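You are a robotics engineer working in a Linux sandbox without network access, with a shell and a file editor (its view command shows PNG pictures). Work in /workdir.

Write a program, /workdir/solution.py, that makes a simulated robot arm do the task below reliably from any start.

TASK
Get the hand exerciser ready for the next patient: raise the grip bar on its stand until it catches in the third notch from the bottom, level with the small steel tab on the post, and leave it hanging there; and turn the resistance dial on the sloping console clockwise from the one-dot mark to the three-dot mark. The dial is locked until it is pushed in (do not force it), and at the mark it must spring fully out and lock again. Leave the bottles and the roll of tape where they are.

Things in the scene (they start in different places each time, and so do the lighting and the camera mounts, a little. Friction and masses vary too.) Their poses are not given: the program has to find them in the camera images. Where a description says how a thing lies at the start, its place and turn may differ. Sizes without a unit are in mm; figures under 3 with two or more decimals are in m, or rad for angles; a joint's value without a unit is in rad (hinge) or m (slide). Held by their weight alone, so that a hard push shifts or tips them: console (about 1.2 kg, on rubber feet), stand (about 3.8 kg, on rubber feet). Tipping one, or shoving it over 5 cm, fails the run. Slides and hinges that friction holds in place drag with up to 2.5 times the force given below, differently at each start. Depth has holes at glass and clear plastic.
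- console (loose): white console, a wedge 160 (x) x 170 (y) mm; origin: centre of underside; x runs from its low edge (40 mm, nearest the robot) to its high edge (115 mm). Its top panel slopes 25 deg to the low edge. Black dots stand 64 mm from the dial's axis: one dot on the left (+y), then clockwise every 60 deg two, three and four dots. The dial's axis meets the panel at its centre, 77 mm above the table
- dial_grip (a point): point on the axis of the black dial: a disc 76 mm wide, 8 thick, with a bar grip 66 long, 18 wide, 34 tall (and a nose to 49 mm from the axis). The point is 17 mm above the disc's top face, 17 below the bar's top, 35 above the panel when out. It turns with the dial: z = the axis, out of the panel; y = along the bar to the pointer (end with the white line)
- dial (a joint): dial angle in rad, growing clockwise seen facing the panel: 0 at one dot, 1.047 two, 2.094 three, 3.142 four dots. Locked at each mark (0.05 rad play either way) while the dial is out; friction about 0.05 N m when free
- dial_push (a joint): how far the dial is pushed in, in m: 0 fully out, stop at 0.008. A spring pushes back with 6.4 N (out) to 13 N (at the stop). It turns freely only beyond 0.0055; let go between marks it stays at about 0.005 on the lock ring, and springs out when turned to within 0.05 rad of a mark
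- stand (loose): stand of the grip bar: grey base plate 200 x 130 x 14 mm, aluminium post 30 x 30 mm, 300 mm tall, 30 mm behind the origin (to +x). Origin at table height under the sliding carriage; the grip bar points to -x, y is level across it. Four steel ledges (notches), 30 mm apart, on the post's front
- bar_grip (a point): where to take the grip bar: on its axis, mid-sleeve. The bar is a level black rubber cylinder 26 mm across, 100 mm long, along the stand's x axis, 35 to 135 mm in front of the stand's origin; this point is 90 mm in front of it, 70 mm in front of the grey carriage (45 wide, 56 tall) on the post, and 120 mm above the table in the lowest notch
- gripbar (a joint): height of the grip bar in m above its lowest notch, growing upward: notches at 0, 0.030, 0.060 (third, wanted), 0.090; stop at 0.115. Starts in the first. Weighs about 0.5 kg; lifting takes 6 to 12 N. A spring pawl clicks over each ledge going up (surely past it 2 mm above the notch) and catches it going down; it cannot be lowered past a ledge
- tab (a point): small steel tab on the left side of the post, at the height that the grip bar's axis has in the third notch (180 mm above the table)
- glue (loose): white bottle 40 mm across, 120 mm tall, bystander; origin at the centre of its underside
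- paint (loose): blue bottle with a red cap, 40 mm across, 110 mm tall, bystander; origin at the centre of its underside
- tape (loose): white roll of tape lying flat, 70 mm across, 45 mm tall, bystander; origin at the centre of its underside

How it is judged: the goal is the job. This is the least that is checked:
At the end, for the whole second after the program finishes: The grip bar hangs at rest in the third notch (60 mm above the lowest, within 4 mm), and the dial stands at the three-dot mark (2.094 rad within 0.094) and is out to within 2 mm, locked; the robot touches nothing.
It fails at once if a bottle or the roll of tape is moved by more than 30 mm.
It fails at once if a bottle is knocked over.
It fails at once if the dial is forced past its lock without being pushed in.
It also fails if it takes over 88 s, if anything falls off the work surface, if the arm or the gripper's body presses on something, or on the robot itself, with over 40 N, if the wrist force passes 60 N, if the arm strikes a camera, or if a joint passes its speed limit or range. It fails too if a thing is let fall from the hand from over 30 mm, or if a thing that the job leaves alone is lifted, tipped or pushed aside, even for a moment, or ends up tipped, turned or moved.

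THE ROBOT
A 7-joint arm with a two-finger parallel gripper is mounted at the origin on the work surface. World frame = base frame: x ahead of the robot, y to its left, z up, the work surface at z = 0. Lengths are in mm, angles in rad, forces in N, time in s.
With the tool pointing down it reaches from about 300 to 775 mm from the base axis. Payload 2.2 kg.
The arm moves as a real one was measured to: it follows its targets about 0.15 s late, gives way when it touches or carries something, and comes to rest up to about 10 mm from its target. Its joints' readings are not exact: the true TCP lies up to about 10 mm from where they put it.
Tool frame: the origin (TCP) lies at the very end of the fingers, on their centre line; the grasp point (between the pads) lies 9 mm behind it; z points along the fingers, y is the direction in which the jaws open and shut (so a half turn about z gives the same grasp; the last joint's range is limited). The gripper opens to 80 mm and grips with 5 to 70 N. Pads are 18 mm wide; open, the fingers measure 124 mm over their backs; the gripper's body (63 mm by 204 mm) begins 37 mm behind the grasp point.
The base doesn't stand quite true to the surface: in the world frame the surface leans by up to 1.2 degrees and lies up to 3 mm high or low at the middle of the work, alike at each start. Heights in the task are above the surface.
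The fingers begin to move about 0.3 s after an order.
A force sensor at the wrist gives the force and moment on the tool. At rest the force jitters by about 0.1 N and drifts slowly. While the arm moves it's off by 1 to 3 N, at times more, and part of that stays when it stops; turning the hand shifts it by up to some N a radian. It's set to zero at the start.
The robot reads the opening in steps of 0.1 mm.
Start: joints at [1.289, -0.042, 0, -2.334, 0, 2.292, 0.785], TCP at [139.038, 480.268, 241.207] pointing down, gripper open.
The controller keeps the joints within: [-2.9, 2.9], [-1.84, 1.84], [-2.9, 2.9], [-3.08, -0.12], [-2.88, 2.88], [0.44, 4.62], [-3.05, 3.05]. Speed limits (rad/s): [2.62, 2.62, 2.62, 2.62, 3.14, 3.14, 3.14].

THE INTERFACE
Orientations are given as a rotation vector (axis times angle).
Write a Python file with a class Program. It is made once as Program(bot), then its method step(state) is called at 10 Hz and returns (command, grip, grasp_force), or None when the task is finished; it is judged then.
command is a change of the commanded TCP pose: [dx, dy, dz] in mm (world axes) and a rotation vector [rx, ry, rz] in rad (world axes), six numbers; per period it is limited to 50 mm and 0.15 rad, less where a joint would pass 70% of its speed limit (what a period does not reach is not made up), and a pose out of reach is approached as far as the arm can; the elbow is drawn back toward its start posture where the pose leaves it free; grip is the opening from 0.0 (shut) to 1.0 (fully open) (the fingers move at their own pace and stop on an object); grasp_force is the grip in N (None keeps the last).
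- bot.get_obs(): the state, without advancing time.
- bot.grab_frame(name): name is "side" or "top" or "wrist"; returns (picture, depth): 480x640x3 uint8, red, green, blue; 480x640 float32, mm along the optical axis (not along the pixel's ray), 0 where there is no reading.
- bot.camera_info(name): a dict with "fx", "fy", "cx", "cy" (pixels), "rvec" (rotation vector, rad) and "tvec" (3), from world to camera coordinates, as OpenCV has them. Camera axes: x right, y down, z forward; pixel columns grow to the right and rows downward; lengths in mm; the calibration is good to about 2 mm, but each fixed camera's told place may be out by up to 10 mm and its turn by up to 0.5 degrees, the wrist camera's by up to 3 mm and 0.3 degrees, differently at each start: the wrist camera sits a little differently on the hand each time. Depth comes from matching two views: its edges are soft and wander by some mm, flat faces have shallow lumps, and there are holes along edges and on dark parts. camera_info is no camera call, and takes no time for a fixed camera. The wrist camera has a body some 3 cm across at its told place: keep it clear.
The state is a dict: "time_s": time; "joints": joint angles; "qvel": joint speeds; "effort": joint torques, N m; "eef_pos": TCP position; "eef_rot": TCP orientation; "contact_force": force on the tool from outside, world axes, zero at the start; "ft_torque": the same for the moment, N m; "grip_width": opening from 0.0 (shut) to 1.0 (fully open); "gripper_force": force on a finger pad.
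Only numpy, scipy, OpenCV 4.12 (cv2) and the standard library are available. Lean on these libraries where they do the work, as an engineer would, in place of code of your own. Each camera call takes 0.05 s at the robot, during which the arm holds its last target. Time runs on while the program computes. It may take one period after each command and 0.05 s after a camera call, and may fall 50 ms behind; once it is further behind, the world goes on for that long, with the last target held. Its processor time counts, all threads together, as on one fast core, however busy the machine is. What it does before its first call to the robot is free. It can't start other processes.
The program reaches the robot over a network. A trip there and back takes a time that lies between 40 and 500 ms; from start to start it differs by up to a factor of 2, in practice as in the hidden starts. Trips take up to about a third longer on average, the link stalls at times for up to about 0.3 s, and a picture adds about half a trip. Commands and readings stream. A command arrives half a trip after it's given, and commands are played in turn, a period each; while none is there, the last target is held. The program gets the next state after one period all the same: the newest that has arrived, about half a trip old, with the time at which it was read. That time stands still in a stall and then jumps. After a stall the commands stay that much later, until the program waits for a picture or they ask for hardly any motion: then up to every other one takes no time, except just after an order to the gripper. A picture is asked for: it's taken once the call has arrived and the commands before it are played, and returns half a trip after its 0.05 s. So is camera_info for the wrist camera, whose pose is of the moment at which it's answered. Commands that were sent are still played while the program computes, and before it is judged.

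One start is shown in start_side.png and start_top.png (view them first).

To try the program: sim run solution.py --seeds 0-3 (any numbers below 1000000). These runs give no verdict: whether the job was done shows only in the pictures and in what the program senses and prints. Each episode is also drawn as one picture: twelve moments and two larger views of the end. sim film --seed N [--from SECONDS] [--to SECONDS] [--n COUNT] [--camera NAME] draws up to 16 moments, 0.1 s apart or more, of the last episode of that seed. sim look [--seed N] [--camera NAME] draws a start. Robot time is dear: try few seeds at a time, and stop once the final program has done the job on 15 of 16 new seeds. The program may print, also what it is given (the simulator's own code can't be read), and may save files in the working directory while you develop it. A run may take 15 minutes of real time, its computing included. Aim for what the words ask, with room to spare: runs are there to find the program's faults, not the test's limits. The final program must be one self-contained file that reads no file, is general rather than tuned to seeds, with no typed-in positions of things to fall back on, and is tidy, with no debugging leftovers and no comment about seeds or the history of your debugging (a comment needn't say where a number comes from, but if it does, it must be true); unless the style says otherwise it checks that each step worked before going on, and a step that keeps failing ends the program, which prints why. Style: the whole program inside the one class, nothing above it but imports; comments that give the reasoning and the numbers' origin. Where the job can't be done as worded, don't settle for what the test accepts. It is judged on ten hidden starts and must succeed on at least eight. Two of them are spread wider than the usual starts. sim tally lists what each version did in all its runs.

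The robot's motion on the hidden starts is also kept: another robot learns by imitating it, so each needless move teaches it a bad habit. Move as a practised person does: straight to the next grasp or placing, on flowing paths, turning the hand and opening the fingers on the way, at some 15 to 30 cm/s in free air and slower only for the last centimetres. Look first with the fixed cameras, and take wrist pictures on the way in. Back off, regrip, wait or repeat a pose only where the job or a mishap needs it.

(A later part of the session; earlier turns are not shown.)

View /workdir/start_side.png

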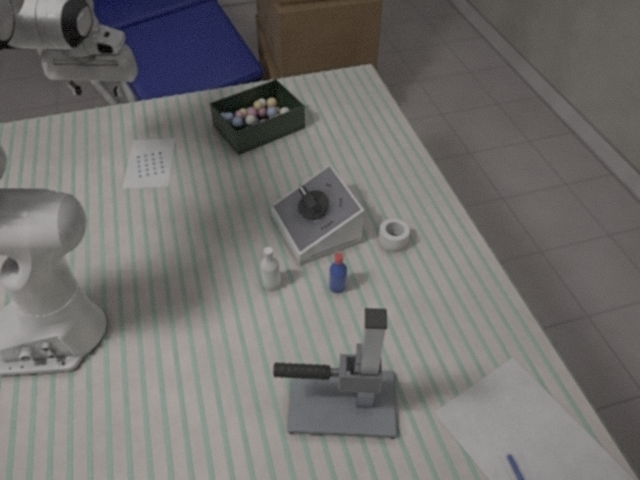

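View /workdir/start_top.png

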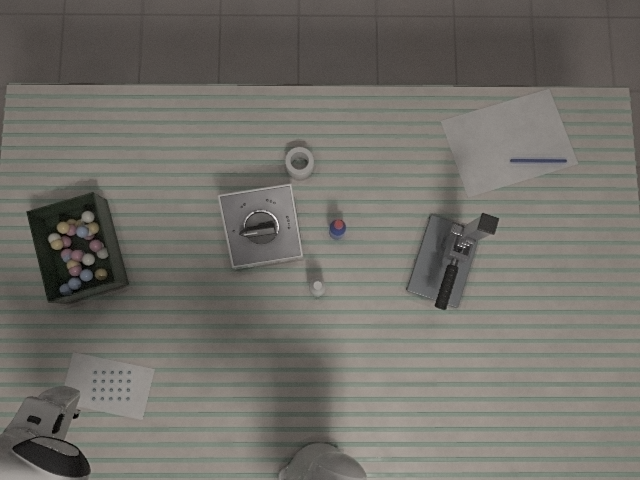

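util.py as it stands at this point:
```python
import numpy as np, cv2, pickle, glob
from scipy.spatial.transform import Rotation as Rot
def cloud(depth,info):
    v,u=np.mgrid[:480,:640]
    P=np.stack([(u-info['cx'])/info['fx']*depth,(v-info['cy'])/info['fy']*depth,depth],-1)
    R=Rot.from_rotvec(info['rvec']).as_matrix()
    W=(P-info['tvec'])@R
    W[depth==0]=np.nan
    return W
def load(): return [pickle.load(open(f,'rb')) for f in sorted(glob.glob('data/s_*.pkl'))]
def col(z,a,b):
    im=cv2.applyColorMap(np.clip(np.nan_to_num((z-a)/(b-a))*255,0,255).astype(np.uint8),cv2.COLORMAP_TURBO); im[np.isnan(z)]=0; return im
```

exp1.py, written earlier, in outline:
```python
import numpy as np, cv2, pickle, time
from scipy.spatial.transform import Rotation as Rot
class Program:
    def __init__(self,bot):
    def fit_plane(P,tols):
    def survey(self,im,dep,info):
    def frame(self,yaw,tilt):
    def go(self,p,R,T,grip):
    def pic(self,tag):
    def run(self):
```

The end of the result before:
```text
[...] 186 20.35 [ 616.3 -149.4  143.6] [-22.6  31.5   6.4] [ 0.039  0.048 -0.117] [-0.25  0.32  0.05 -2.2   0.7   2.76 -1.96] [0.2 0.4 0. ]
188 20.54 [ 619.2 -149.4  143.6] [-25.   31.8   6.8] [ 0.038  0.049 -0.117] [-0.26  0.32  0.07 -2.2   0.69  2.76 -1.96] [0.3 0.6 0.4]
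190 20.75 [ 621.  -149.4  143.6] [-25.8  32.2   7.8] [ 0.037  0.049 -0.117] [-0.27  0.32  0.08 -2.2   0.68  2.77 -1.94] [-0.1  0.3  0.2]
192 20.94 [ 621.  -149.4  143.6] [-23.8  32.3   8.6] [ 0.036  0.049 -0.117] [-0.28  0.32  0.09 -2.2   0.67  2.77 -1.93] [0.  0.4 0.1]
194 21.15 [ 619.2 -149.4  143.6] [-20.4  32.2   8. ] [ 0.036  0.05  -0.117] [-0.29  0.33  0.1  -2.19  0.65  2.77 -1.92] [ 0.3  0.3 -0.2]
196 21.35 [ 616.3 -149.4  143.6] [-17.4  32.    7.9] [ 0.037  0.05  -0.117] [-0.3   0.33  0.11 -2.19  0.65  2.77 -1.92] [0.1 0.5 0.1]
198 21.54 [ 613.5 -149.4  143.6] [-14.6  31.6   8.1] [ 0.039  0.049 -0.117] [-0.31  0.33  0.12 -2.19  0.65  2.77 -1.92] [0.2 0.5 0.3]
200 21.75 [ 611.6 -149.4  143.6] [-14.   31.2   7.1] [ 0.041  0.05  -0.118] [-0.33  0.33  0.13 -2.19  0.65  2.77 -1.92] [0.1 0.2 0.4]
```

```bash
cd /workdir; cat > kin.py <<'E'
from util import *
np.set_printoptions(suppress=True,linewidth=200)
DH=[(0,333,0),(0,0,-1),(0,316,1),(82.5,0,1),(-82.5,384,-1),(0,0,1),(88,0,1)]
def fk(q,L=0):
    T=np.eye(4); Z=[];O=[]
    for (a,d,al),t in zip(DH,q):
        ca,sa=(1,0) if al==0 else (0,al); c,s=np.cos(t),np.sin(t)
        T=T@np.array([[c,-s,0,a],[s*ca,c*ca,-sa,-d*sa],[s*sa,c*sa,ca,d*ca],[0,0,0,1]])
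        Z.append(T[:3,2]);O.append(T[:3,3])
    p=T[:3,3]+T[:3,2]*L; Z=np.array(Z)
    return p,T[:3,:3]@Rot.from_euler('z',-np.pi/4).as_matrix(),np.vstack([np.cross(Z,p-np.array(O)).T,Z.T])
if __name__=='__main__':
  for f in sorted(glob.glob('data/e1_*')):
    d=pickle.load(open(f,'rb')); log=d['log']
    for k in (0,50,150):
        st=log[k][0]; p,R,J=fk(st['joints']); print(R.T@(st['eef_pos']-p), (Rot.from_matrix(R).inv()*Rot.from_rotvec(st['eef_rot'])).as_rotvec())
    L=(R.T@(st['eef_pos']-p))[2]
    q=log[0][0]['joints'].copy(); q0=q.copy()
    for k,(st,pc,rc) in enumerate(log[:-3]):
        for it in range(3):
            p,R,J=fk(q,L); e=np.r_[pc-p,(Rot.from_rotvec(rc)*Rot.from_matrix(R).inv()).as_rotvec()]
            q=q+np.linalg.pinv(J)@e
        N=np.eye(7)-np.linalg.pinv(J)@J
        q=q+N[:,2]*(-q[2])*0.1
        if k%6==0 and k<160: print(k,q.round(2),log[k+3][0]['joints'].round(2))
E
python3 kin.py
```

```bash
cd /workdir; cat > fing.py <<'E'
from util import *
np.set_printoptions(suppress=True,linewidth=200)
rows=[]
for f in sorted(glob.glob('data/e1_*')):
  d=pickle.load(open(f,'rb'))
  for tag,(im,dep),a,b,i,c in d['pics']:
    if tag[-1]!='1': continue
    W=cloud(dep,i); E=Rot.from_rotvec(c['eef_rot']).as_matrix(); T=((W-c['eef_pos'])@E).reshape(-1,3)
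    R=Rot.from_rotvec(i['rvec']).as_matrix(); print(E.T@(-R.T@i['tvec']-c['eef_pos']),c['grip_width']*80)
    T=T[(T[:,2]<8)&(np.abs(T[:,1])<60)]
    g=np.zeros((400,1600,3),np.uint8)
    for x0,(ia,ib) in ((500,(1,2)),(1300,(0,2))):
        u=(x0+T[:,ia]*10).astype(int); v=(100-T[:,ib]*10).astype(int); k=(u>=0)&(u<1600)&(v>=0)&(v<400)
        g[v[k],u[k]]=np.where(T[k,1:2]>0,(0,255,0),(255,200,200))
    for x in (240,500,760,1300,1390,1210): g[:,x]=(0,0,255)
    g[100]=(0,0,255); rows.append(g)
    if tag=='dial1':
        import exp1
        up,post,yaw,mid,cyaw=d['sv']
        P=W[::3,::3].reshape(-1,3); n0=-E[:,2]; P=P[(np.abs((P-mid)@n0)<15)&(np.linalg.norm(P-mid,axis=1)<80)]
        pc,pn=exp1.Program.fit_plane(P,(6,3,1.5,1.5)); print('normal',pn,np.degrees(np.arccos(pn@up)),'res',np.percentile((P-pc)@pn,[10,50,80]))
        h=(W-pc)@pn; print(np.histogram(h[np.isfinite(h)],np.arange(10,60,1))[0])
        m=((im.max(2)<0.7*np.median(im.max(2)[np.abs(h)<2]))&~(np.abs(h)>3)).astype(np.uint8)
        n,lab,st,ce=cv2.connectedComponentsWithStats(m)
        Q=np.array([np.nanmean(W[lab==k],0) for k in range(1,n) if 60<st[k,4]<400]); 
        ex=np.cross(pn,np.cross(up,pn)); ex/=np.linalg.norm(ex); ey=np.cross(pn,ex)
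        print(np.c_[(Q-mid)@ex,(Q-mid)@ey].round(1), [s for s in st[1:,4] if 60<s<400])
cv2.imwrite('m.png',np.vstack(rows))
E
python3 fing.py
```

View /workdir/m.png

```text
[ -0.   -0.  219.2] [ 0.         -0.          0.00000116]
[  0.   -0.  219.2] [0.         0.         0.00000116]
[ -0.   -0.  219.2] [ 0.         -0.          0.00000116]
0 [ 1.29 -0.04 -0.   -2.34 -0.    2.29  0.78] [ 1.29 -0.04 -0.   -2.34 -0.    2.29  0.79]
6 [ 1.22 -0.06 -0.05 -2.36 -0.08  2.29  0.77] [ 1.23 -0.04 -0.06 -2.35 -0.07  2.29  0.77]
12 [ 1.07 -0.04 -0.13 -2.35 -0.25  2.33  0.73] [ 1.09 -0.04 -0.14 -2.35 -0.23  2.3   0.73]
18 [ 0.9   0.1  -0.2  -2.26 -0.41  2.43  0.71] [ 0.93  0.07 -0.23 -2.29 -0.38  2.41  0.71]
24 [ 0.75  0.28 -0.22 -2.12 -0.52  2.52  0.73] [ 0.82  0.26 -0.29 -2.15 -0.48  2.51  0.71]
30 [ 0.68  0.35 -0.2  -2.06 -0.57  2.54  0.75] [ 0.78  0.34 -0.3  -2.07 -0.5   2.53  0.71]
36 [ 0.63  0.35 -0.15 -2.05 -0.6   2.53  0.76] [ 0.78  0.34 -0.3  -2.07 -0.5   2.53  0.71]
42 [ 0.6   0.36 -0.12 -2.05 -0.62  2.53  0.78] [ 0.77  0.35 -0.3  -2.07 -0.51  2.54  0.71]
48 [ 0.56  0.41 -0.1  -2.03 -0.65  2.57  0.8 ] [ 0.75  0.41 -0.3  -2.06 -0.51  2.58  0.71]
54 [ 0.54  0.41 -0.08 -2.03 -0.66  2.56  0.8 ] [ 0.75  0.41 -0.3  -2.05 -0.51  2.58  0.71]
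60 [ 0.53  0.42 -0.06 -2.01 -0.67  2.55  0.81] [ 0.75  0.41 -0.29 -2.05 -0.51  2.58  0.71]
66 [ 0.52  0.42 -0.04 -2.01 -0.68  2.54  0.82] [ 0.75  0.42 -0.28 -2.04 -0.51  2.58  0.71]
72 [ 0.5   0.41 -0.04 -2.02 -0.69  2.55  0.82] [ 0.74  0.42 -0.28 -2.04 -0.51  2.58  0.71]
78 [ 0.49  0.42 -0.03 -2.01 -0.69  2.55  0.81] [ 0.74  0.42 -0.28 -2.04 -0.51  2.58  0.71]
84 [ 0.48  0.43 -0.02 -1.99 -0.68  2.54  0.8 ] [ 0.73  0.43 -0.28 -2.03 -0.51  2.58  0.71]
90 [ 0.48  0.42 -0.02 -2.01 -0.69  2.55  0.82] [ 0.73  0.43 -0.28 -2.03 -0.51  2.58  0.71]
96 [ 0.48  0.37 -0.   -2.04 -0.68  2.52  0.81] [ 0.74  0.41 -0.28 -2.03 -0.51  2.58  0.71]
102 [ 0.49  0.1   0.04 -2.12 -0.56  2.34  0.69] [ 0.76  0.13 -0.25 -2.1  -0.51  2.37  0.68]
108 [ 0.51  0.03  0.03 -2.15 -0.54  2.3   0.69] [ 0.76  0.05 -0.22 -2.14 -0.51  2.32  0.68]
114 [ 0.47 -0.06 -0.01 -2.28 -0.53  2.36  0.87] [ 0.67 -0.03 -0.22 -2.24 -0.52  2.32  0.84]
120 [ 0.35 -0.17 -0.08 -2.47 -0.53  2.49  1.16] [ 0.51 -0.14 -0.22 -2.43 -0.54  2.43  1.12]
126 [ 0.18 -0.21 -0.14 -2.63 -0.54  2.66  1.43] [ 0.29 -0.19 -0.24 -2.6  -0.56  2.61  1.4 ]
132 [ 0.02 -0.16 -0.17 -2.7  -0.54  2.83  1.59] [ 0.1  -0.18 -0.24 -2.7  -0.56  2.77  1.57]
138 [-0.06 -0.14 -0.14 -2.71 -0.53  2.87  1.62] [ 0.01 -0.15 -0.21 -2.71 -0.56  2.83  1.62]
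144 [-0.09 -0.14 -0.11 -2.71 -0.51  2.87  1.61] [-0.04 -0.15 -0.15 -2.71 -0.54  2.84  1.62]
150 [-0.13 -0.1  -0.08 -2.7  -0.54  2.9   1.63] [-0.1  -0.12 -0.1  -2.71 -0.54  2.87  1.62]
156 [-0.17 -0.03 -0.06 -2.68 -0.61  2.95  1.69] [-0.15 -0.05 -0.07 -2.69 -0.58  2.92  1.66]
[ -0.   -0.  219.2] [ 0.         -0.          0.00000116]
[ -0.   -0.  219.2] [ 0.         -0.          0.00000116]
[  0.    0.  219.2] [-0.          0.          0.00000116]
0 [ 1.29 -0.04 -0.   -2.34 -0.    2.29  0.79] [ 1.29 -0.04 -0.   -2.34 -0.    2.29  0.79]
6 [ 1.24 -0.09 -0.03 -2.4  -0.04  2.35  0.89] [ 1.24 -0.06 -0.04 -2.36 -0.02  2.31  0.84]
12 [ 1.11 -0.12 -0.08 -2.48 -0.14  2.47  1.09] [ 1.13 -0.1  -0.09 -2.45 -0.11  2.43  1.03]
18 [ 0.95 -0.07 -0.12 -2.5  -0.28  2.64  1.35] [ 0.97 -0.09 -0.14 -2.5  -0.24  2.59  1.28]
24 [ 0.82  0.04 -0.15 -2.47 -0.42  2.77  1.61] [ 0.85  0.01 -0.17 -2.49 -0.38  2.73  1.55]
30 [ 0.75  0.09 -0.14 -2.45 -0.48  2.81  1.71] [ 0.81  0.07 -0.18 -2.46 -0.44  2.78  1.68]
36 [ 0.72  0.09 -0.1  -2.45 -0.49  2.81  1.72] [ 0.8   0.07 -0.18 -2.46 -0.45  2.78  1.68]
42 [ 0.69  0.11 -0.08 -2.44 -0.5   2.82  1.73] [ 0.78  0.08 -0.16 -2.46 -0.46  2.79  1.69]
48 [ 0.67  0.17 -0.07 -2.42 -0.55  2.86  1.77] [ 0.77  0.15 -0.16 -2.43 -0.49  2.84  1.72]
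54 [ 0.65  0.17 -0.06 -2.41 -0.56  2.86  1.77] [ 0.77  0.16 -0.16 -2.43 -0.49  2.84  1.72]
60 [ 0.65  0.18 -0.04 -2.4  -0.56  2.85  1.79] [ 0.77  0.16 -0.16 -2.42 -0.49  2.84  1.72]
66 [ 0.64  0.19 -0.03 -2.39 -0.56  2.85  1.79] [ 0.77  0.17 -0.15 -2.41 -0.49  2.84  1.73]
72 [ 0.62  0.18 -0.03 -2.41 -0.57  2.86  1.78] [ 0.77  0.17 -0.16 -2.41 -0.49  2.84  1.73]
78 [ 0.61  0.18 -0.02 -2.4  -0.57  2.86  1.78] [ 0.77  0.17 -0.17 -2.41 -0.49  2.84  1.73]
84 [ 0.6   0.19 -0.01 -2.39 -0.56  2.85  1.76] [ 0.76  0.18 -0.17 -2.41 -0.49  2.84  1.73]
90 [ 0.6   0.18 -0.01 -2.4  -0.57  2.86  1.78] [ 0.76  0.18 -0.17 -2.41 -0.49  2.84  1.73]
96 [ 0.6   0.13  0.01 -2.43 -0.53  2.82  1.75] [ 0.77  0.17 -0.17 -2.41 -0.49  2.84  1.73]
102 [ 0.65 -0.18  0.05 -2.47 -0.33  2.56  1.61] [ 0.78 -0.15 -0.1  -2.45 -0.4   2.58  1.67]
108 [ 0.67 -0.26  0.03 -2.49 -0.31  2.5   1.57] [ 0.78 -0.24 -0.06 -2.47 -0.37  2.5   1.64]
114 [ 0.64 -0.31 -0.12 -2.58 -0.34  2.61  1.11] [ 0.7  -0.28 -0.16 -2.55 -0.37  2.56  1.22]
120 [ 0.63 -0.26 -0.45 -2.63 -0.25  2.81  0.19] [ 0.65 -0.28 -0.47 -2.63 -0.33  2.75  0.35]
126 [ 0.84  0.02 -0.89 -2.46  0.61  2.82 -1.35] [ 1.04 -0.13 -1.09 -2.55  0.25  2.86 -0.91]
132 [ 0.37  0.31 -0.62 -2.18  0.97  2.6  -2.18] [ 0.79  0.25 -0.97 -2.31  0.96  2.65 -1.91]
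138 [ 0.17  0.35 -0.46 -2.12  0.93  2.59 -2.28] [ 0.47  0.33 -0.7  -2.21  0.97  2.61 -2.1 ]
144 [ 0.07  0.34 -0.35 -2.13  0.88  2.62 -2.25] [ 0.3   0.31 -0.54 -2.2   0.91  2.63 -2.09]
150 [-0.02  0.35 -0.26 -2.12  0.87  2.65 -2.24] [ 0.16  0.29 -0.38 -2.2   0.87  2.66 -2.07]
156 [-0.08  0.4  -0.18 -2.1   0.87  2.68 -2.25] [ 0.04  0.32 -0.24 -2.2   0.86  2.71 -2.07]
```

```text
[ 66.72858738  22.01706856 -93.58161384] 51.944347826086954
normal [-0.39978516  0.2104795   0.89211558] 25.96985304503479 res [-0.84389342  0.02304695  0.64275352]
[ 197  234  217  290  690 4837 8568 2092  284  160  157  133  134  120  116  129  112  150  121  122  102  130  126  114  122  141  127  155  149  141  171  165  222  475  702  382  274  351  672
 2753 4903 1263   65    3    1    0    2    1    5]
[[  3.8  59.7]
 [ 56.5  30.6]
 [ 60.7  23.1]
 [ 61.7 -28.9]
 [ 57.8 -36.7]
 [ 52.9 -43.6]
 [ 15.1 -67. ]
 [  7.9 -68. ]] [np.int32(203), np.int32(187), np.int32(168), np.int32(139), np.int32(112), np.int32(137), np.int32(144), np.int32(61)]
[ 66.73349221  22.01265997 -93.58803896] 51.944347826086954
[ 66.73082187  22.00719201 -93.58832503] 51.944347826086954
[ 66.7387618   22.01056379 -93.5836277 ] 51.944347826086954
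normal [-0.38765736 -0.17734768  0.90458254] 24.61058496780036 res [-1.39188631 -0.04698422  0.52437221]
[ 210  232  256  324  558 2939 4881 1272  487  445  415  313  164  157  127  154  135  106  132  118  122  130  125  135  139  162  137  162  149  133  153  165  198  370  606  293  187  232  392
 1272 2483  669   25    6    7   12    4    9    2]
[[  1.   33.8]
 [ 56.2  10.4]
 [-10.    7.3]
 [ 26.8   5.7]
 [ 61.2   3.4]
 [ -8.2   4.8]
 [-27.3 -10.1]
 [  nan   nan]
 [ 67.7 -48.1]
 [  nan   nan]
 [  nan   nan]
 [ 64.6 -56.2]
 [  nan   nan]
 [  nan   nan]
 [  nan   nan]] [np.int32(161), np.int32(136), np.int32(98), np.int32(69), np.int32(124), np.int32(105), np.int32(208), np.int32(87), np.int32(146), np.int32(86), np.int32(133), np.int32(136), np.int32(188), np.int32(68), np.int32(78)]
/workdir/fing.py:25: RuntimeWarning: Mean of empty slice
  Q=np.array([np.nanmean(W[lab==k],0) for k in range(1,n) if 60<st[k,4]<400]);
```

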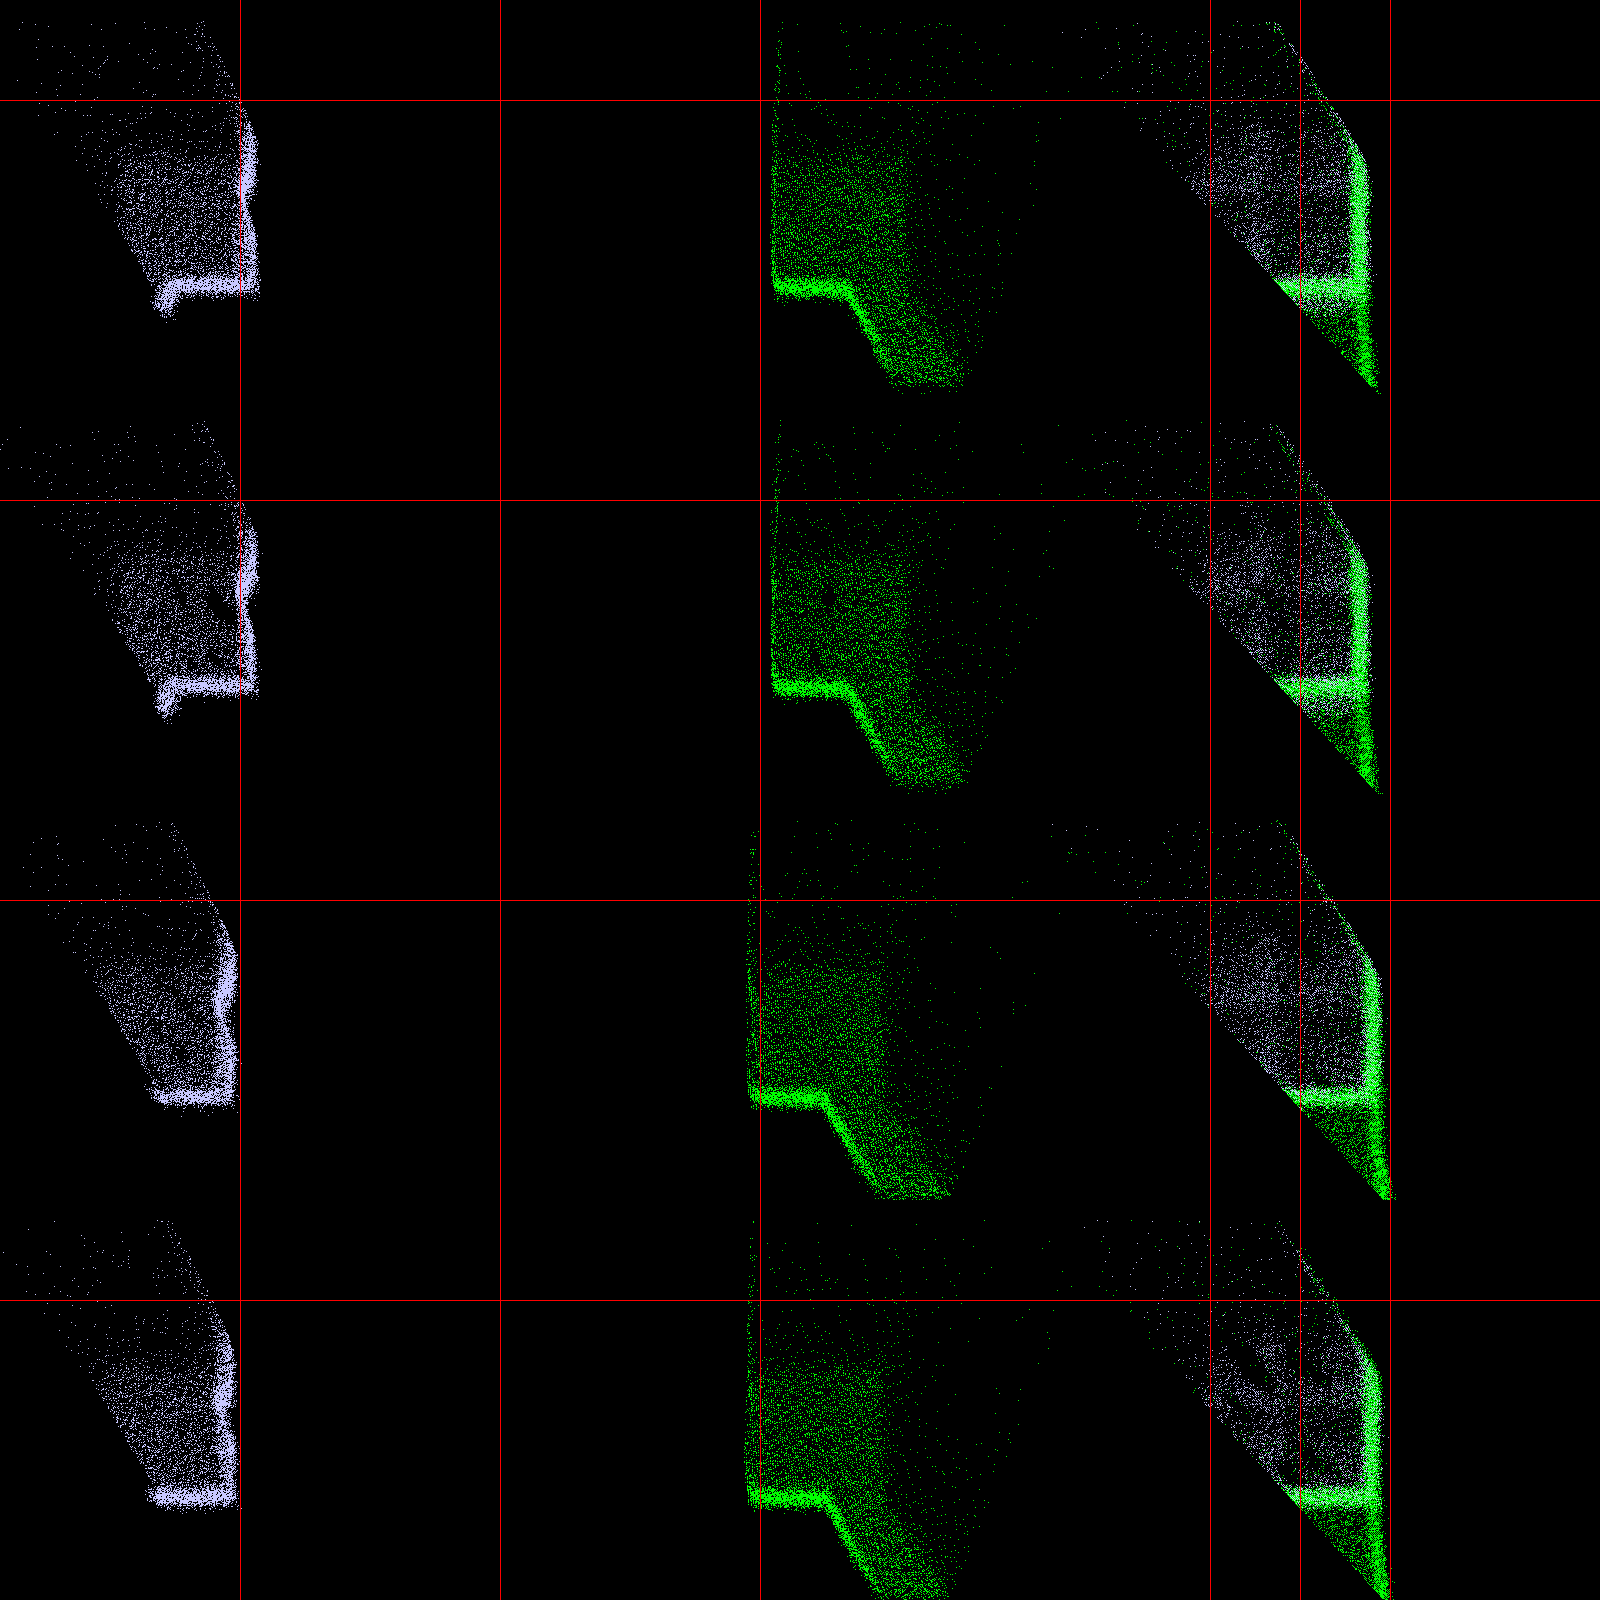

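```bash
cd /workdir; cat > solution.py <<'E'
from types import SimpleNamespace

import cv2
import numpy as np
from scipy.interpolate import BPoly
from scipy.optimize import least_squares
from scipy.spatial import cKDTree
from scipy.spatial.transform import Rotation


class Program:
    """Hangs the grip bar in its third notch and turns the dial to three dots.

    The top camera finds stand and console to about a centimetre. The hand
    goes to the nearer one first, takes a wrist picture on the way in, and
    judges the rest by wrist force and by its own travel. The job is one
    generator: each `yield` is a control period, after which step() sends the
    wanted pose (pos, rot) plus a trim for the soft arm's give and friction.
    Units are mm, rad, N and s.
    """

    class Stop(Exception):
        """A step that has failed for good; its text says why."""

    # The things, from the task's description.
    POST_HEIGHT = 300.0
    BAR_HEIGHT, BAR_RADIUS, BAR_RISE = 120.0, 13.0, 60.0
    POST_TO_GRIP, GRIP_TO_END = 120.0, 45.0
    SLOPE, PANEL_HEIGHT = np.radians(25), 77.0
    KNOB_TOP, KNOB_WIDTH = 52.0, 18.0       # the dial's bar grip
    DOT_CIRCLE, MARK_STEP, DIAL_GOAL = 64.0, np.pi / 3, 2 * np.pi / 3
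    DOT_STEP = 0.134        # rad between the dots of a mark, from wrist pictures

    # The robot.
    PERIOD = 0.1
    LAG = 3                 # periods from a command to its reading, as measured
    PAD = 9.0               # the grasp point lies this far behind the TCP
    # Modified Denavit-Hartenberg rows (a, d, quarter turns) of a Franka arm;
    # with the TCP's distance they reproduce the TCP that the robot reports.
    LINKS = ((0, 333, 0), (0, 0, -1), (0, 316, 1), (82.5, 0, 1),
             (-82.5, 384, -1), (0, 0, 1), (88, 0, 1))
    WRIST_TO_TCP = 219.2
    JOINT_SPEEDS = np.array([2.62] * 4 + [3.14] * 3)
    DOWN = Rotation.from_euler("x", np.pi)

    # Choices.
    OPENING = 52.0          # 13 mm spare each side of the bar, and both pads in view
    GRIP_FORCE = 50.0       # holds the dial's push and the bar's drag by friction
    STANDOFF = 75.0         # from here the wrist camera sees the whole part
    BAR_TILT = np.radians(10)   # leans the wrist camera some 25 mm clear of the post
    KNOB_DEPTH = 22.0       # whole pads on the knob, gripper body high above bottles
    PUSH = 17.0             # the spring's 13 N at the stop, and 4 N for sensor error
    SPEED = 280.0           # top speed in free air
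    TRIES = 3

    def __init__(self, bot):
        self.bot = bot
        self.state = bot.get_obs()
        self.fresh = True
        self.pos, self.rot = self.pose()
        self.sent = self.pose()
        self.trail = [self.pose()] * self.LAG
        self.trim = np.zeros(6)
        self.opening = self.OPENING
        self.job = self.work()

    def step(self, state):
        # In a stall of the link the same reading comes again and again.
        self.fresh = state["time_s"] > self.state["time_s"]
        self.state = state
        try:
            next(self.job)
        except StopIteration:
            return None
        except self.Stop as why:
            print("Stopped:", why)
            return None
        self.trail = self.trail[1:] + [(self.pos, self.rot)]
        target = self.pos + self.trim[:3], Rotation.from_rotvec(self.trim[3:]) * self.rot
        command = self.between(self.sent, target)
        self.sent = target
        return command, self.opening / 80.0, self.GRIP_FORCE

    # ------------------------------------------------------------- the job

    def work(self):
        self.survey()
        jobs = [(self.bar_grasp(self.bar), self.raise_bar),
                (self.dial_grasp(self.dial), self.set_dial)]
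        jobs.sort(key=lambda job: np.linalg.norm(job[0][0] - self.pos))
        for index, ((pos, rot), job) in enumerate(jobs):
            yield from self.travel(pos - self.STANDOFF * self.axis(rot), rot, leaving=index > 0)
            yield from job()
        yield from self.back_off()
        print("Done: the bar hangs in the third notch and the dial is locked at three dots.")

    def raise_bar(self):
        for _ in range(self.TRIES):
            bar = self.look(self.find_bar, "the grip bar")
            self.bar = bar
            # The notches are 30 mm apart, so the picture tells which holds the bar.
            rise = self.BAR_RISE - 30 * round((bar.height - self.BAR_HEIGHT) / 30)
            if rise < 0:
                raise self.Stop("the grip bar is above the third notch and cannot be lowered")
            if rise == 0:
                return
            fault = yield from self.grasp(*self.bar_grasp(bar), 2 * self.BAR_RADIUS)
            if not fault:
                fault = yield from self.lift_and_hang(rise)
            yield from self.release()
            if not fault:
                return
            print("Grip bar:", fault)
            yield from self.back_off()
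        raise self.Stop(f"the grip bar would not hang in the third notch: {fault}")

    def lift_and_hang(self, rise):
        """Lifts the held bar past the ledge and sets it down; returns a fault or None."""
        start, base = self.state["eef_pos"], self.pos
        height = lambda: (self.state["eef_pos"] - start) @ self.up
        for _ in range(60):
            if height() > rise + 3 or -self.force() @ self.up > 35:
                break
            self.pos = self.pos + self.up * 3
            yield
        yield from self.hold(8)
        for _ in range(60):
            if self.force() @ self.up > 2:
                break
            self.pos = self.pos - self.up * 1.5
            yield
        yield from self.hold(8)
        print("bar", height())
        return None

    def set_dial(self):
        for _ in range(self.TRIES):
            dial = self.look(self.find_dial, "the dial")
            self.dial = dial
            if abs(dial.angle - self.DIAL_GOAL) < 0.07 and dial.out:
                return
            fault = yield from self.grasp(*self.dial_grasp(dial), self.KNOB_WIDTH)
            if not fault:
                fault = yield from self.push_and_turn(dial)
            yield from self.release()
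            if not fault:
                return
            print("Dial:", fault)
            yield from self.back_off()
        raise self.Stop(f"the dial would not lock at three dots: {fault}")

    def push_and_turn(self, dial):
        """Pushes the held dial in, turns it and lets it out; returns a fault or None."""
        inward = -dial.frame.apply([0, 0, 1])
        start, base = self.state["eef_pos"], self.pos
        depth = lambda: (self.state["eef_pos"] - start) @ inward
        push = lambda: -self.force() @ inward
        for _ in range(60):
            if push() > self.PUSH - 1:
                break
            self.pos = self.pos + inward * 1.0
            yield
        yield from self.hold(8)
        if depth() < 6.5:
            return "not in"
        rot = self.rot
        for s in self.ramp(2.4):
            self.rot = Rotation.from_rotvec(inward * s * (self.DIAL_GOAL - dial.angle)) * rot
            yield
        yield from self.hold(8)
        for _ in range(60):
            if push() < 2:
                break
            self.pos = self.pos - inward * 1.0
            yield
        yield from self.hold(8)
        return None

    def bar_grasp(self, bar):
        """Hand pose with the jaws across the bar and the pads on its axis."""
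        rot = bar.frame * Rotation.from_euler("y", -self.BAR_TILT) * self.DOWN
        return bar.pos + self.PAD * self.axis(rot), rot

    def dial_grasp(self, dial):
        """Hand pose on the dial's axis, with the camera on the pointer's side.

        Of the two grasps, this one leaves the last joint room for the turn.
        """
        rot = dial.frame * Rotation.from_euler("z", np.pi / 2 - dial.angle) * self.DOWN
        return dial.pos + dial.frame.apply([0, 0, dial.top - self.KNOB_DEPTH]), rot

    # ---------------------------------------------------------- short moves

    def grasp(self, pos, rot, width):
        """Goes in along the fingers and closes them; returns a fault or None."""
        # What the arm lacks of its target here, it will lack 75 mm on as well.
        self.pos, self.rot = self.pose()
        self.trim = self.between(self.pose(), self.sent)
        self.trail = [self.pose()] * self.LAG
        self.zero = self.state["contact_force"]
        axis, start, turned = self.axis(rot), self.pos, self.rot
        way = self.between(self.pose(), (pos, rot))
        along = axis * (way[:3] @ axis)
        for s in self.ramp(1.1):
            # Line up in the first 60 % of the way, before the tips reach the part.
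            lined = min(s / 0.6, 1.0)
            self.pos = start + along * s + (way[:3] - along) * lined
            self.rot = Rotation.from_rotvec(way[3:] * lined) * turned
            self.correct(0.25, free=axis)
            if -self.force() @ axis > 10:
                self.pos = self.state["eef_pos"]
                return "the fingers struck something on the way in"
            yield
        for _ in range(15):
            error = self.between(self.pose(), (pos, rot))
            if np.linalg.norm(error[:3]) < 8 and abs(error[3:] @ axis) < 0.025:
                break
            self.correct(0.2, free=axis)
            yield
        else:
            return "the hand did not come to the grasp pose"
        self.opening = 0.0
        for _ in range(25):
            if self.width() > width + 12:
                self.correct(0.2, free=axis)
                self.zero = self.state["contact_force"]
            if self.state["gripper_force"] > 0.6 * self.GRIP_FORCE:
                break
            yield
        if abs(self.width() - width) > 4:
            return f"the fingers closed to {self.width():.0f} mm, not {width:.0f}"
        return None

    def release(self):
        """Opens, and waits only until the pads are off the part."""
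        held, self.opening = self.width(), self.OPENING
        for _ in range(20):
            if self.width() > min(held + 4, self.OPENING - 2):
                return
            yield
        raise self.Stop("the gripper does not open")

    def back_off(self):
        start, way = self.pos, -self.STANDOFF * self.axis(self.rot)
        for s in self.ramp(0.9):
            self.pos = start + way * s
            yield

    def hold(self, periods):
        for _ in range(periods):
            yield

    def correct(self, gain, free):
        """Trims away a share of the tracking error, but not along the axis `free`."""
        if self.fresh:
            error = self.between(self.pose(), self.trail[0])
            error[:3] -= free * (error[:3] @ free)
            self.trim = self.trim + gain * error

    def ramp(self, seconds):
        """Progress from 0 to 1, one value a period, starting and ending at rest."""
        count = int(np.ceil(seconds / self.PERIOD))
        return 0.5 - 0.5 * np.cos(np.pi * np.arange(1, count + 1) / count)

    # ----------------------------------------------------------- long moves

    def travel(self, goal, goal_rot, leaving):
        """One curve through free air to the goal, turning the hand on the way."""
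        points, rots = self.plan_path(goal, goal_rot, leaving)
        progress = self.plan_timing(points, rots)
        knots, trim = np.linspace(0, 1, len(points)), self.trim
        turns = (rots[1:] * rots[:-1].inv()).as_rotvec()
        for s in progress:
            self.pos = np.array([np.interp(s, knots, column) for column in points.T])
            k = min(int(s * len(turns)), len(turns) - 1)
            self.rot = Rotation.from_rotvec(turns[k] * (s * len(turns) - k)) * rots[k]
            self.trim = trim * min(1.0, 2 * (1 - s))
            yield

    def plan_path(self, goal, goal_rot, leaving):
        """The shortest of a family of Bezier curves that keeps the hand clear."""
        s = np.linspace(0, 1, 41)
        smooth = lambda a, b: 0.5 - 0.5 * np.cos(np.pi * np.clip((s - a) / (b - a), 0, 1))
        # The hand does not turn until the fingers are off the part. It is most
        # upright in mid-flight: tilted outward, joints 5 and 7 nearly line up,
        # and a sweep would then need them to whirl.
        clear = 0.15 if leaving else 0.0
        (tilt0, yaw0), (tilt1, yaw1) = self.tilt_and_yaw(self.rot), self.tilt_and_yaw(goal_rot)
        tilts = np.outer(1 - smooth(clear, 0.7), tilt0) + np.outer(smooth(0.4, 1), tilt1)
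        yaws = yaw0 + (yaw1 - yaw0) * smooth(clear, 1)
        rots = Rotation.from_rotvec(tilts) * Rotation.from_rotvec(np.outer(yaws, [0, 0, 1])) * self.DOWN
        balls = np.einsum("nij,bj->nbi", rots.as_matrix(), self.hand[:, :3])

        out = -self.axis(self.rot)
        head = [self.pos] + ([self.pos + 45 * out, self.pos + 100 * out] if leaving else [])
        tail = [goal - 45 * self.axis(goal_rot), goal]
        middle = (head[-1] + tail[0]) / 2
        inward = -np.r_[middle[:2], 0] / np.linalg.norm(middle[:2])
        detours = sorted(((back, high) for back in (0, 70, 140, 210, 280) for high in (0, 90, 180, 360)),
                         key=lambda detour: np.hypot(*detour))
        best = None
        for back, high in detours:
            controls = np.array(head + [middle + back * inward + high * self.up] + tail)
            points = BPoly(controls[:, None], [0, 1])(s)
            # A leaving hand starts out around the part, so its first 65 mm don't count.
            away = np.linalg.norm(points - self.pos, axis=1) > (65 if leaving else 0)
            reach = self.obstacles.query((points[:, None] + balls)[away], distance_upper_bound=100)[0]
            gaps = (reach - self.hand[:, 3]).min(axis=1)
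            if best is None or gaps.min() > best[0] + 2:
                best = gaps.min(), points
            # 30 mm covers the top camera's 10, the arm's 10 and its cutting of corners.
            if gaps.min() >= min(30, gaps[0] - 2, gaps[-1] - 2):
                break
        print("path", back, high, best[0].round(), gaps[0].round(), gaps[-1].round())
        if best[0] < 5:
            raise self.Stop("there is no free path to the next part")
        return best[1], rots

    def plan_timing(self, points, rots):
        """Progress along a path at each period, as fast as hand and joints allow."""
        moves = np.c_[np.diff(points, axis=0), (rots[1:] * rots[:-1].inv()).as_rotvec()]
        joints, times = np.array(self.state["joints"]), []
        for move in moves:
            change = np.linalg.pinv(self.jacobian(joints)) @ move
            joints += change
            # The controller drops what goes beyond 70 % of a joint's speed or
            # 1.5 rad/s at the hand, so stay well below both.
            times.append(max(np.linalg.norm(move[:3]) / self.SPEED, np.linalg.norm(move[3:]) / 1.2,
                             np.max(np.abs(change) / (0.55 * self.JOINT_SPEEDS))))
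        clock = np.r_[0, np.cumsum(times)]
        # Run that clock with an eased start and a longer eased end, so that the
        # hand is nearly still for its picture.
        count = int(np.ceil(clock[-1] / self.PERIOD + 6))
        ticks = np.arange(count) + 0.5
        rate = np.sin(np.pi / 2 * np.minimum(ticks / 4, 1)) ** 2
        rate *= np.sin(np.pi / 2 * np.minimum((count - ticks) / 8, 1)) ** 2
        return np.interp(np.cumsum(rate) / rate.sum() * clock[-1], clock, np.linspace(0, 1, len(points)))

    def jacobian(self, joints):
        frame, axes, origins = np.eye(4), [], []
        for (a, d, twist), angle in zip(self.LINKS, joints):
            c, s, ct = np.cos(angle), np.sin(angle), 1 - abs(twist)
            frame = frame @ np.array([[c, -s, 0, a], [s * ct, c * ct, -twist, -d * twist],
                                      [s * twist, c * twist, ct, d * ct], [0, 0, 0, 1]])
            axes.append(frame[:3, 2])
            origins.append(frame[:3, 3])
        tcp = origins[-1] + self.WRIST_TO_TCP * axes[-1]
        return np.vstack([np.cross(axes, tcp - np.array(origins)).T, np.transpose(axes)])

    # ------------------------------------------------------- the top camera

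    def survey(self):
        """Finds table, stand, console and obstacles, while the arm is out of the way."""
        # The wrist camera's place on the hand, asked for once while the arm is still.
        self.wrist_info = self.bot.camera_info("wrist")
        eye, turn = self.camera_pose(self.wrist_info)
        pos, rot = self.pose()
        self.mount = rot.inv().apply(eye - pos), rot.inv() * turn
        # The hand as balls (x, y, z, radius): fingers, body, wrist and camera.
        self.hand = np.array([(0, y, z, 15) for y in (-35, 35) for z in (-12, -35)]
                             + [(0, y, -82, 42) for y in (-70, -25, 25, 70)]
                             + [(0, 0, z, 60) for z in (-150, -220)] + [(*self.mount[0], 22)])
        info = self.bot.camera_info("top")
        for _ in range(self.TRIES):
            view = self.view(*self.bot.grab_frame("top"), info, *self.camera_pose(info))
            # The surface is within 30 mm of z = 0 for all its lean and the camera's error.
            near = (np.abs(view.points[..., 2]) < 30) & (np.linalg.norm(view.points, axis=2) < 900)
            self.table, self.up = self.fit_plane(view.points[near][::5], (12, 6, 6))
            height = (view.points - self.table) @ self.up
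            self.bar, self.dial = self.find_stand(view, height), self.find_console(view, height)
            if self.bar and self.dial:
                break
        else:
            raise self.Stop(f"the top camera does not show the {'console' if self.bar else 'stand'}")
        # Obstacles: all that stands on the table, except the arm, which alone is
        # taller than the post; and the post and raised bar in full.
        _, labels = cv2.connectedComponents((height > 25).astype(np.uint8))
        arm = np.isin(labels, np.unique(labels[height > self.POST_HEIGHT + 50]))
        seen = view.points[(height > 25) & ~arm]
        seen = seen[np.linalg.norm(seen[:, :2] - self.pos[:2], axis=1) > 130]
        post = [(self.POST_TO_GRIP + x, y, z) for x in (-15, 15) for y in (-15, 15)
                for z in range(0, int(self.POST_HEIGHT - self.BAR_HEIGHT) + 1, 10)]
        bar = [(x, 0, self.BAR_RISE + self.BAR_RADIUS) for x in range(-45, 100, 10)]
        self.known = seen, self.bar.pos + self.bar.frame.apply(post), self.bar.pos + self.bar.frame.apply(bar)
        self.obstacles = cKDTree(np.vstack(self.known[:2]))

    def find_stand(self, view, height):
        """The post is the one slim thing 300 mm tall; the black bar gives its heading."""
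        count, labels = cv2.connectedComponents((height > 200).astype(np.uint8))
        tops = []
        for label in range(1, count):
            points, heights = view.points[labels == label], height[labels == label]
            top = np.percentile(heights, 90)
            points = points[heights > top - 25]
            if len(points) >= 6 and abs(top - self.POST_HEIGHT) < 25 and np.ptp(points, axis=0).max() < 80:
                tops.append(points)
        if not tops:
            return None
        post = np.median(max(tops, key=len), axis=0)
        post -= self.up * ((post - self.table) @ self.up - self.BAR_HEIGHT)
        # Black rubber may have no depth, so its pixels are put at the bar's known height.
        toward = post - self.on_plane(view.eye, view.rays, post, self.up)
        reach = np.linalg.norm(toward, axis=2)
        dark = view.grey < 0.45 * np.median(view.grey[np.abs(height) < 6])
        toward = toward[(reach > 70) & (reach < 160) & dark & ~(height < 85)]
        if len(toward) < 15:
            return None
        toward /= np.linalg.norm(toward, axis=1, keepdims=True)
        agree = toward @ toward.T
        heading = toward[agree[(agree > np.cos(0.12)).sum(axis=1).argmax()] > np.cos(0.25)].mean(axis=0)
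        frame = self.frame(heading, self.up)
        return SimpleNamespace(pos=post - frame.apply([self.POST_TO_GRIP, 0, 0]), frame=frame)

    def find_console(self, view, height):
        """The panel is the largest flat face that slopes by 25 degrees."""
        smooth = cv2.GaussianBlur(view.filled.astype(np.float32), (0, 0), 1.5)
        normals = np.cross(np.gradient(smooth, axis=0), np.gradient(smooth, axis=1))
        cosine = np.abs(normals @ self.up) / (np.linalg.norm(normals, axis=2) + 1e-9)
        band = (height > 35) & (height < 120)       # the panel runs from 40 to 115 mm
        sloping = band & (np.abs(np.arccos(cosine.clip(0, 1)) - self.SLOPE) < 0.18)
        _, labels, stats, _ = cv2.connectedComponentsWithStats(sloping.astype(np.uint8))
        points, labels = view.points[band], labels[band]
        best = None
        for label in 1 + np.argsort(-stats[1:, cv2.CC_STAT_AREA])[:6]:
            face = points[labels == label]
            if len(face) < 20:
                break
            # Grow the patch over its plane, as far as a panel can reach.
            for _ in range(4):
                centre, normal = self.fit_plane(face, (6, 4))
                face = points[(np.abs((points - centre) @ normal) < 4)
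                              & (np.linalg.norm(points - centre, axis=1) < 125)]
            if abs(np.arccos(normal @ self.up) - self.SLOPE) < 0.08 and (best is None or len(face) > len(best[0])):
                best = face, centre, normal
        if best is None or len(best[0]) < 300:
            return None
        face, centre, normal = best
        frame = self.frame(self.up, normal)
        uphill, across, _ = frame.as_matrix().T
        centre = centre + across * np.percentile((face - centre) @ across, [3, 97]).mean()
        centre += uphill * (self.PANEL_HEIGHT - (centre - self.table) @ self.up) / (uphill @ self.up)
        return SimpleNamespace(pos=centre, frame=frame, angle=0.0, top=self.KNOB_TOP)

    # ----------------------------------------------------- the wrist camera

    def look(self, find, name):
        """Takes wrist pictures until `find` makes out its part in one."""
        for _ in range(self.TRIES):
            before = self.pose()
            frame = self.bot.grab_frame("wrist")
            self.state = self.bot.get_obs()
            # The picture falls late between the two readings of a slowing arm.
            moved = 0.85 * self.between(before, self.pose())
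            found = find(self.wrist_view(frame, before[0] + moved[:3], Rotation.from_rotvec(moved[3:]) * before[1]))
            if found:
                return found
        raise self.Stop(f"the wrist camera does not show {name}")

    def wrist_view(self, frame, pos, rot):
        """A view without the fingers, shifted so that they are centred on the TCP."""
        view = self.view(*frame, self.wrist_info, pos + rot.apply(self.mount[0]), rot * self.mount[1])
        _, side, ahead = np.moveaxis((view.points - pos) @ rot.as_matrix(), 2, 0)
        # The pads' inner edges lie evenly about the centre line; if they seem not
        # to, that is the mount's error (up to 3 mm) in the way the jaws shut.
        pads = side[(ahead > -17) & (ahead < -5) & (np.abs(side) < 45)]
        if min((pads > 0).sum(), (pads < 0).sum()) > 100:
            error = (np.percentile(pads[pads > 0], 3) + np.percentile(pads[pads < 0], 97)) / 2
            if abs(error) < 4:
                shift = rot.apply([0, error, 0])
                view.points, view.eye = view.points - shift, view.eye - shift
        view.points[ahead < 12] = np.nan
        return view

    def find_bar(self, view):
        """Fits a level cylinder to the bar, and the table beside the base plate."""
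        points = view.points[np.isfinite(view.points[..., 0])]
        x, y, _ = self.bar.frame.inv().apply(points - self.bar.pos).T
        ground = points[(np.abs(y) > 85) & (np.abs((points - self.table) @ self.up) < 25)]
        if len(ground) < 500:
            return None
        table, up = self.fit_plane(ground[::10], (8, 3, 2))
        height = (points - table) @ up
        # The carriage begins 70 mm behind the grip point; stay well short of it.
        rubber = points[(height > 105) & (height < 235) & (np.abs(y) < 45) & (x < 35) & (x > -85)]
        if len(rubber) < 300:
            return None
        frame = self.frame(self.bar.frame.apply([1, 0, 0]), up)
        x, y, z = frame.inv().apply(rubber[::len(rubber) // 300] - self.bar.pos).T
        miss = lambda p: np.hypot(y - p[0] - p[1] * x, z - p[2]) - self.BAR_RADIUS
        fit = least_squares(miss, [np.median(y), 0, np.median(z) - 10], loss="cauchy", x_scale=[1, 0.03, 1])
        side, slant, level = fit.x
        on = np.abs(fit.fun) < 2.5
        if on.mean() < 0.6 or np.ptp(x[on]) < 45:
            return None
        along = np.percentile(x[on], 1) + self.GRIP_TO_END
        pos = self.bar.pos + frame.apply([along, side + slant * along, level])
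        return SimpleNamespace(pos=pos, frame=self.frame(frame.apply([1, slant, 0]), up), height=(pos - table) @ up)

    def find_dial(self, view):
        """The panel's depth gives the axis, its dots the centre and the marks' angles."""
        x, y, z = np.moveaxis((view.points - self.dial.pos) @ self.dial.frame.as_matrix(), 2, 0)
        ring = (np.hypot(x, y) > 52) & (np.hypot(x, y) < 75) & (np.abs(z) < 20)
        if ring.sum() < 500:
            return None
        point, normal = self.fit_plane(view.points[ring][::3], (8, 4, 2, 1.5))
        origin = self.dial.pos - normal * ((self.dial.pos - point) @ normal)
        frame = self.frame(self.up, normal)
        height = (view.points - origin) @ normal

        # Dots are small dark spots on the panel; closing the picture wipes them out.
        plain = cv2.morphologyEx(view.grey, cv2.MORPH_CLOSE, np.ones((15, 15), np.uint8))
        panel = cv2.morphologyEx((np.abs(height) < 3).astype(np.uint8), cv2.MORPH_CLOSE, np.ones((11, 11), np.uint8))
        spots = (view.grey < 0.72 * plain) & (panel > 0)
        count, labels, stats, _ = cv2.connectedComponentsWithStats(spots.astype(np.uint8))
        rays = [view.rays[labels == k].mean(axis=0) for k in range(1, count)
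                if 15 < stats[k, cv2.CC_STAT_AREA] < 120 and stats[k, 2:4].max() < 15]
        if len(rays) < 4:
            return None
        dots = frame.inv().apply(self.on_plane(view.eye, np.array(rays), origin, normal) - origin) @ [1, 1j, 0]
        # Each pairing of a spot with one of the ten dots votes for a centre. The
        # frame is already right to a few degrees, which 4 mm allows for.
        pattern = np.array([self.DOT_CIRCLE * 1j * np.exp(-1j * (mark * self.MARK_STEP + (k - mark / 2) * self.DOT_STEP))
                            for mark in range(4) for k in range(mark + 1)])
        best = None
        for turn in np.arange(-0.12, 0.121, 0.02):
            votes = (dots[:, None] - pattern * np.exp(1j * turn)).ravel()
            agree = np.abs(votes[:, None] - votes) < 2
            agree[np.abs(votes) > 40] = False
            pairs = np.flatnonzero(agree[agree.sum(axis=1).argmax()])
            if best is None or len(pairs) > len(best):
                best = pairs
        if len(best) < 5:
            return None
        seen, model = dots[best // len(pattern)], pattern[best % len(pattern)]
        turn = np.angle(np.vdot(model - model.mean(), seen - seen.mean()))
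        centre = seen.mean() - model.mean() * np.exp(1j * turn)
        pos = origin + frame.apply([centre.real, centre.imag, 0])
        frame = frame * Rotation.from_euler("z", turn)

        # The knob's top face gives the dial's angle, and shows whether it is out.
        knob = frame.inv().apply(view.points[height > self.KNOB_TOP - 12] - pos)
        knob = knob[np.hypot(knob[:, 0], knob[:, 1]) < 28]
        if len(knob) < 100:
            return None
        top = np.median(knob[:, 2])
        length = np.linalg.eigh(np.cov(knob[knob[:, 2] > top - 2, :2].T))[1][:, 1]
        # The knob's ends look alike in depth; the dial lies between the first and third marks.
        angle = (np.arctan2(length[0], length[1]) + 0.5) % np.pi - 0.5
        mark = self.MARK_STEP * round(angle / self.MARK_STEP)
        out = top > self.KNOB_TOP - 4.5
        print("dial", len(best), round(turn, 3), round(angle, 3), round(top, 1), np.abs(seen - centre - model * np.exp(1j * turn)).max().round(2))
        return SimpleNamespace(pos=pos, frame=frame, top=top, out=out,
                               angle=mark if out and abs(angle - mark) < 0.07 else angle)

    # -------------------------------------------------- readings and geometry

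    def pose(self):
        return np.array(self.state["eef_pos"]), Rotation.from_rotvec(self.state["eef_rot"])

    def force(self):
        """Force on the hand, less what the sensor showed just before the grasp."""
        return self.state["contact_force"] - self.zero

    def width(self):
        return 80.0 * self.state["grip_width"]

    @staticmethod
    def axis(rot):
        return rot.apply([0, 0, 1])

    @staticmethod
    def between(start, end):
        """The change from one pose to another, as six numbers in world axes."""
        return np.r_[end[0] - start[0], (end[1] * start[1].inv()).as_rotvec()]

    @staticmethod
    def frame(x_toward, z):
        """The frame with this z axis whose x axis is nearest to `x_toward`."""
        return Rotation.align_vectors([z, x_toward], [[0, 0, 1], [1, 0, 0]], weights=[np.inf, 1])[0]

    def tilt_and_yaw(self, rot):
        tilt = Rotation.align_vectors([self.axis(rot)], [[0, 0, -1]])[0]
        x, y, _ = (tilt.inv() * rot).apply([1, 0, 0])
        return tilt.as_rotvec(), np.arctan2(y, x)

    @staticmethod
    def camera_pose(info):
        turn = Rotation.from_rotvec(info["rvec"]).inv()
        return -turn.apply(info["tvec"]), turn

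    @staticmethod
    def view(picture, depth, info, eye, turn):
        """Brightness, ray and world point (NaN without depth) of every second pixel."""
        v, u = np.mgrid[:depth.shape[0]:2, :depth.shape[1]:2]
        rays = np.dstack([(u - info["cx"]) / info["fx"], (v - info["cy"]) / info["fy"], np.ones(u.shape)])
        rays = rays @ turn.as_matrix().T
        depth = cv2.medianBlur(depth, 3)[::2, ::2, None]
        filled = eye + rays * depth
        grey = cv2.blur(cv2.cvtColor(picture, cv2.COLOR_RGB2GRAY), (3, 3))[::2, ::2]
        return SimpleNamespace(eye=eye, rays=rays, grey=grey, filled=filled, points=np.where(depth > 0, filled, np.nan))

    @staticmethod
    def on_plane(eye, rays, point, normal):
        return eye + rays * ((point - eye) @ normal / (rays @ normal))[..., None]

    @staticmethod
    def fit_plane(points, tolerances):
        """A point and the upward normal of a plane, refitted to ever closer points."""
        kept = points
        for tolerance in (*tolerances, 0):
            if len(kept) < 3:
                break
            centre = kept.mean(axis=0)
            normal = np.linalg.eigh(np.cov(kept.T))[1][:, 0]
            kept = points[np.abs((points - centre) @ normal) < tolerance]
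        return centre, normal * np.sign(normal[2])
E
cat > off.py <<'E'
from util import *
import time, solution
np.set_printoptions(suppress=True,linewidth=200,precision=3)
class Bot:
    def __init__(s,obs,top,w): s.o,s.t,s.w=obs,top,w
    def get_obs(s): return s.o
    def camera_info(s,n): return s.w if n=='wrist' else s.t[2]
    def grab_frame(s,n): return s.t[:2]
def yaw(f): x=f.apply([1,0,0]); return round(np.degrees(np.arctan2(x[1],x[0])),1)
if __name__=='__main__':
  for d in load():
    P=solution.Program(Bot(d['obs'],d['top'],d['wrist'][2])); t=time.process_time(); P.survey()
    print(P.bar.pos.round(),yaw(P.bar.frame),P.dial.pos.round(),yaw(P.dial.frame),round(time.process_time()-t,3))
  for f in sorted(glob.glob('data/e1_*')):
    d=pickle.load(open(f,'rb')); P=solution.Program(Bot(d['o0'],d['top'],d['w0'])); P.survey()
    for tag,fr,a,b,i,c in d['pics']:
        P.state=a; be=P.pose(); P.state=b; m=.85*P.between(be,P.pose()); t=time.process_time()
        v=P.wrist_view(fr,be[0]+m[:3],Rot.from_rotvec(m[3:])*be[1])
        r=(P.find_bar if 'bar' in tag else P.find_dial)(v)
        print(tag,r and (r.pos.round(1),yaw(r.frame),r.frame.apply([0,0,1]),getattr(r,'height',0)),round(time.process_time()-t,3))
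E
OMP_NUM_THREADS=1 python3 off.py
```

```text
[474. 319. 113.] 6.9 [ 642. -135.   70.] 29.0 0.05
[512. 280. 117.] -30.2 [ 497. -153.   78.] -9.7 0.041
[484. -91. 119.] -31.4 [607. 237.  78.] -30.5 0.04
[ 571. -136.  127.] 8.4 [650. 230.  83.] -20.3 0.041
[361. 314. 111.] 5.5 [ 591. -117.   72.] 18.5 0.041
[522. -95. 111.] -10.6 [623. 319.  68.] -14.4 0.039
[435. -91. 124.] -13.4 [518. 277.  78.] -10.2 0.038
[452. 300. 119.] 28.7 [617. -71.  81.] 5.1 0.04
dial 7 -0.012 0.008 50.2 0.25
dial0 (array([610.1, 232.4,  82.5]), np.float64(-29.4), array([-0.401,  0.212,  0.891]), 0) 0.031
dial 7 -0.014 -0.005 50.3 0.19
dial1 (array([607.8, 232.9,  82.9]), np.float64(-29.4), array([-0.4  ,  0.21 ,  0.892]), 0) 0.032
dial 8 -0.01 0.006 50.2 0.71
dial2 (array([607.2, 232.7,  82.8]), np.float64(-29.2), array([-0.4  ,  0.21 ,  0.892]), 0) 0.029
bar0 (array([483.8, -97.7, 121.1]), np.float64(-30.9), array([-0.03 ,  0.009,  1.   ]), np.float64(119.97521633859782)) 0.017
bar1 (array([483.9, -96.6, 121.8]), np.float64(-30.7), array([-0.028,  0.01 ,  1.   ]), np.float64(119.94370581631406)) 0.031
bar2 (array([483.6, -96.4, 121.6]), np.float64(-30.4), array([-0.028,  0.01 ,  1.   ]), np.float64(119.9982856466471)) 0.03
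bar0 (array([492.1, 308.3, 121.9]), np.float64(8.3), array([-0.03 , -0.004,  1.   ]), np.float64(119.64909687821522)) 0.019
bar1 (array([491. , 309. , 122.3]), np.float64(8.6), array([-0.029, -0.003,  1.   ]), np.float64(119.69071073368477)) 0.018
bar2 (array([490.4, 308.7, 122. ]), np.float64(8.7), array([-0.028, -0.003,  1.   ]), np.float64(119.72670488233236)) 0.02
dial 6 0.1 0.149 50.3 0.29
dial0 (array([ 656.4, -161.3,   85.6]), np.float64(31.1), array([-0.391, -0.179,  0.903]), 0) 0.019
dial 5 0.1 -0.011 50.2 0.41
dial1 (array([ 654.8, -160.9,   86.3]), np.float64(30.6), array([-0.391, -0.175,  0.903]), 0) 0.02
dial2 None 0.018
```

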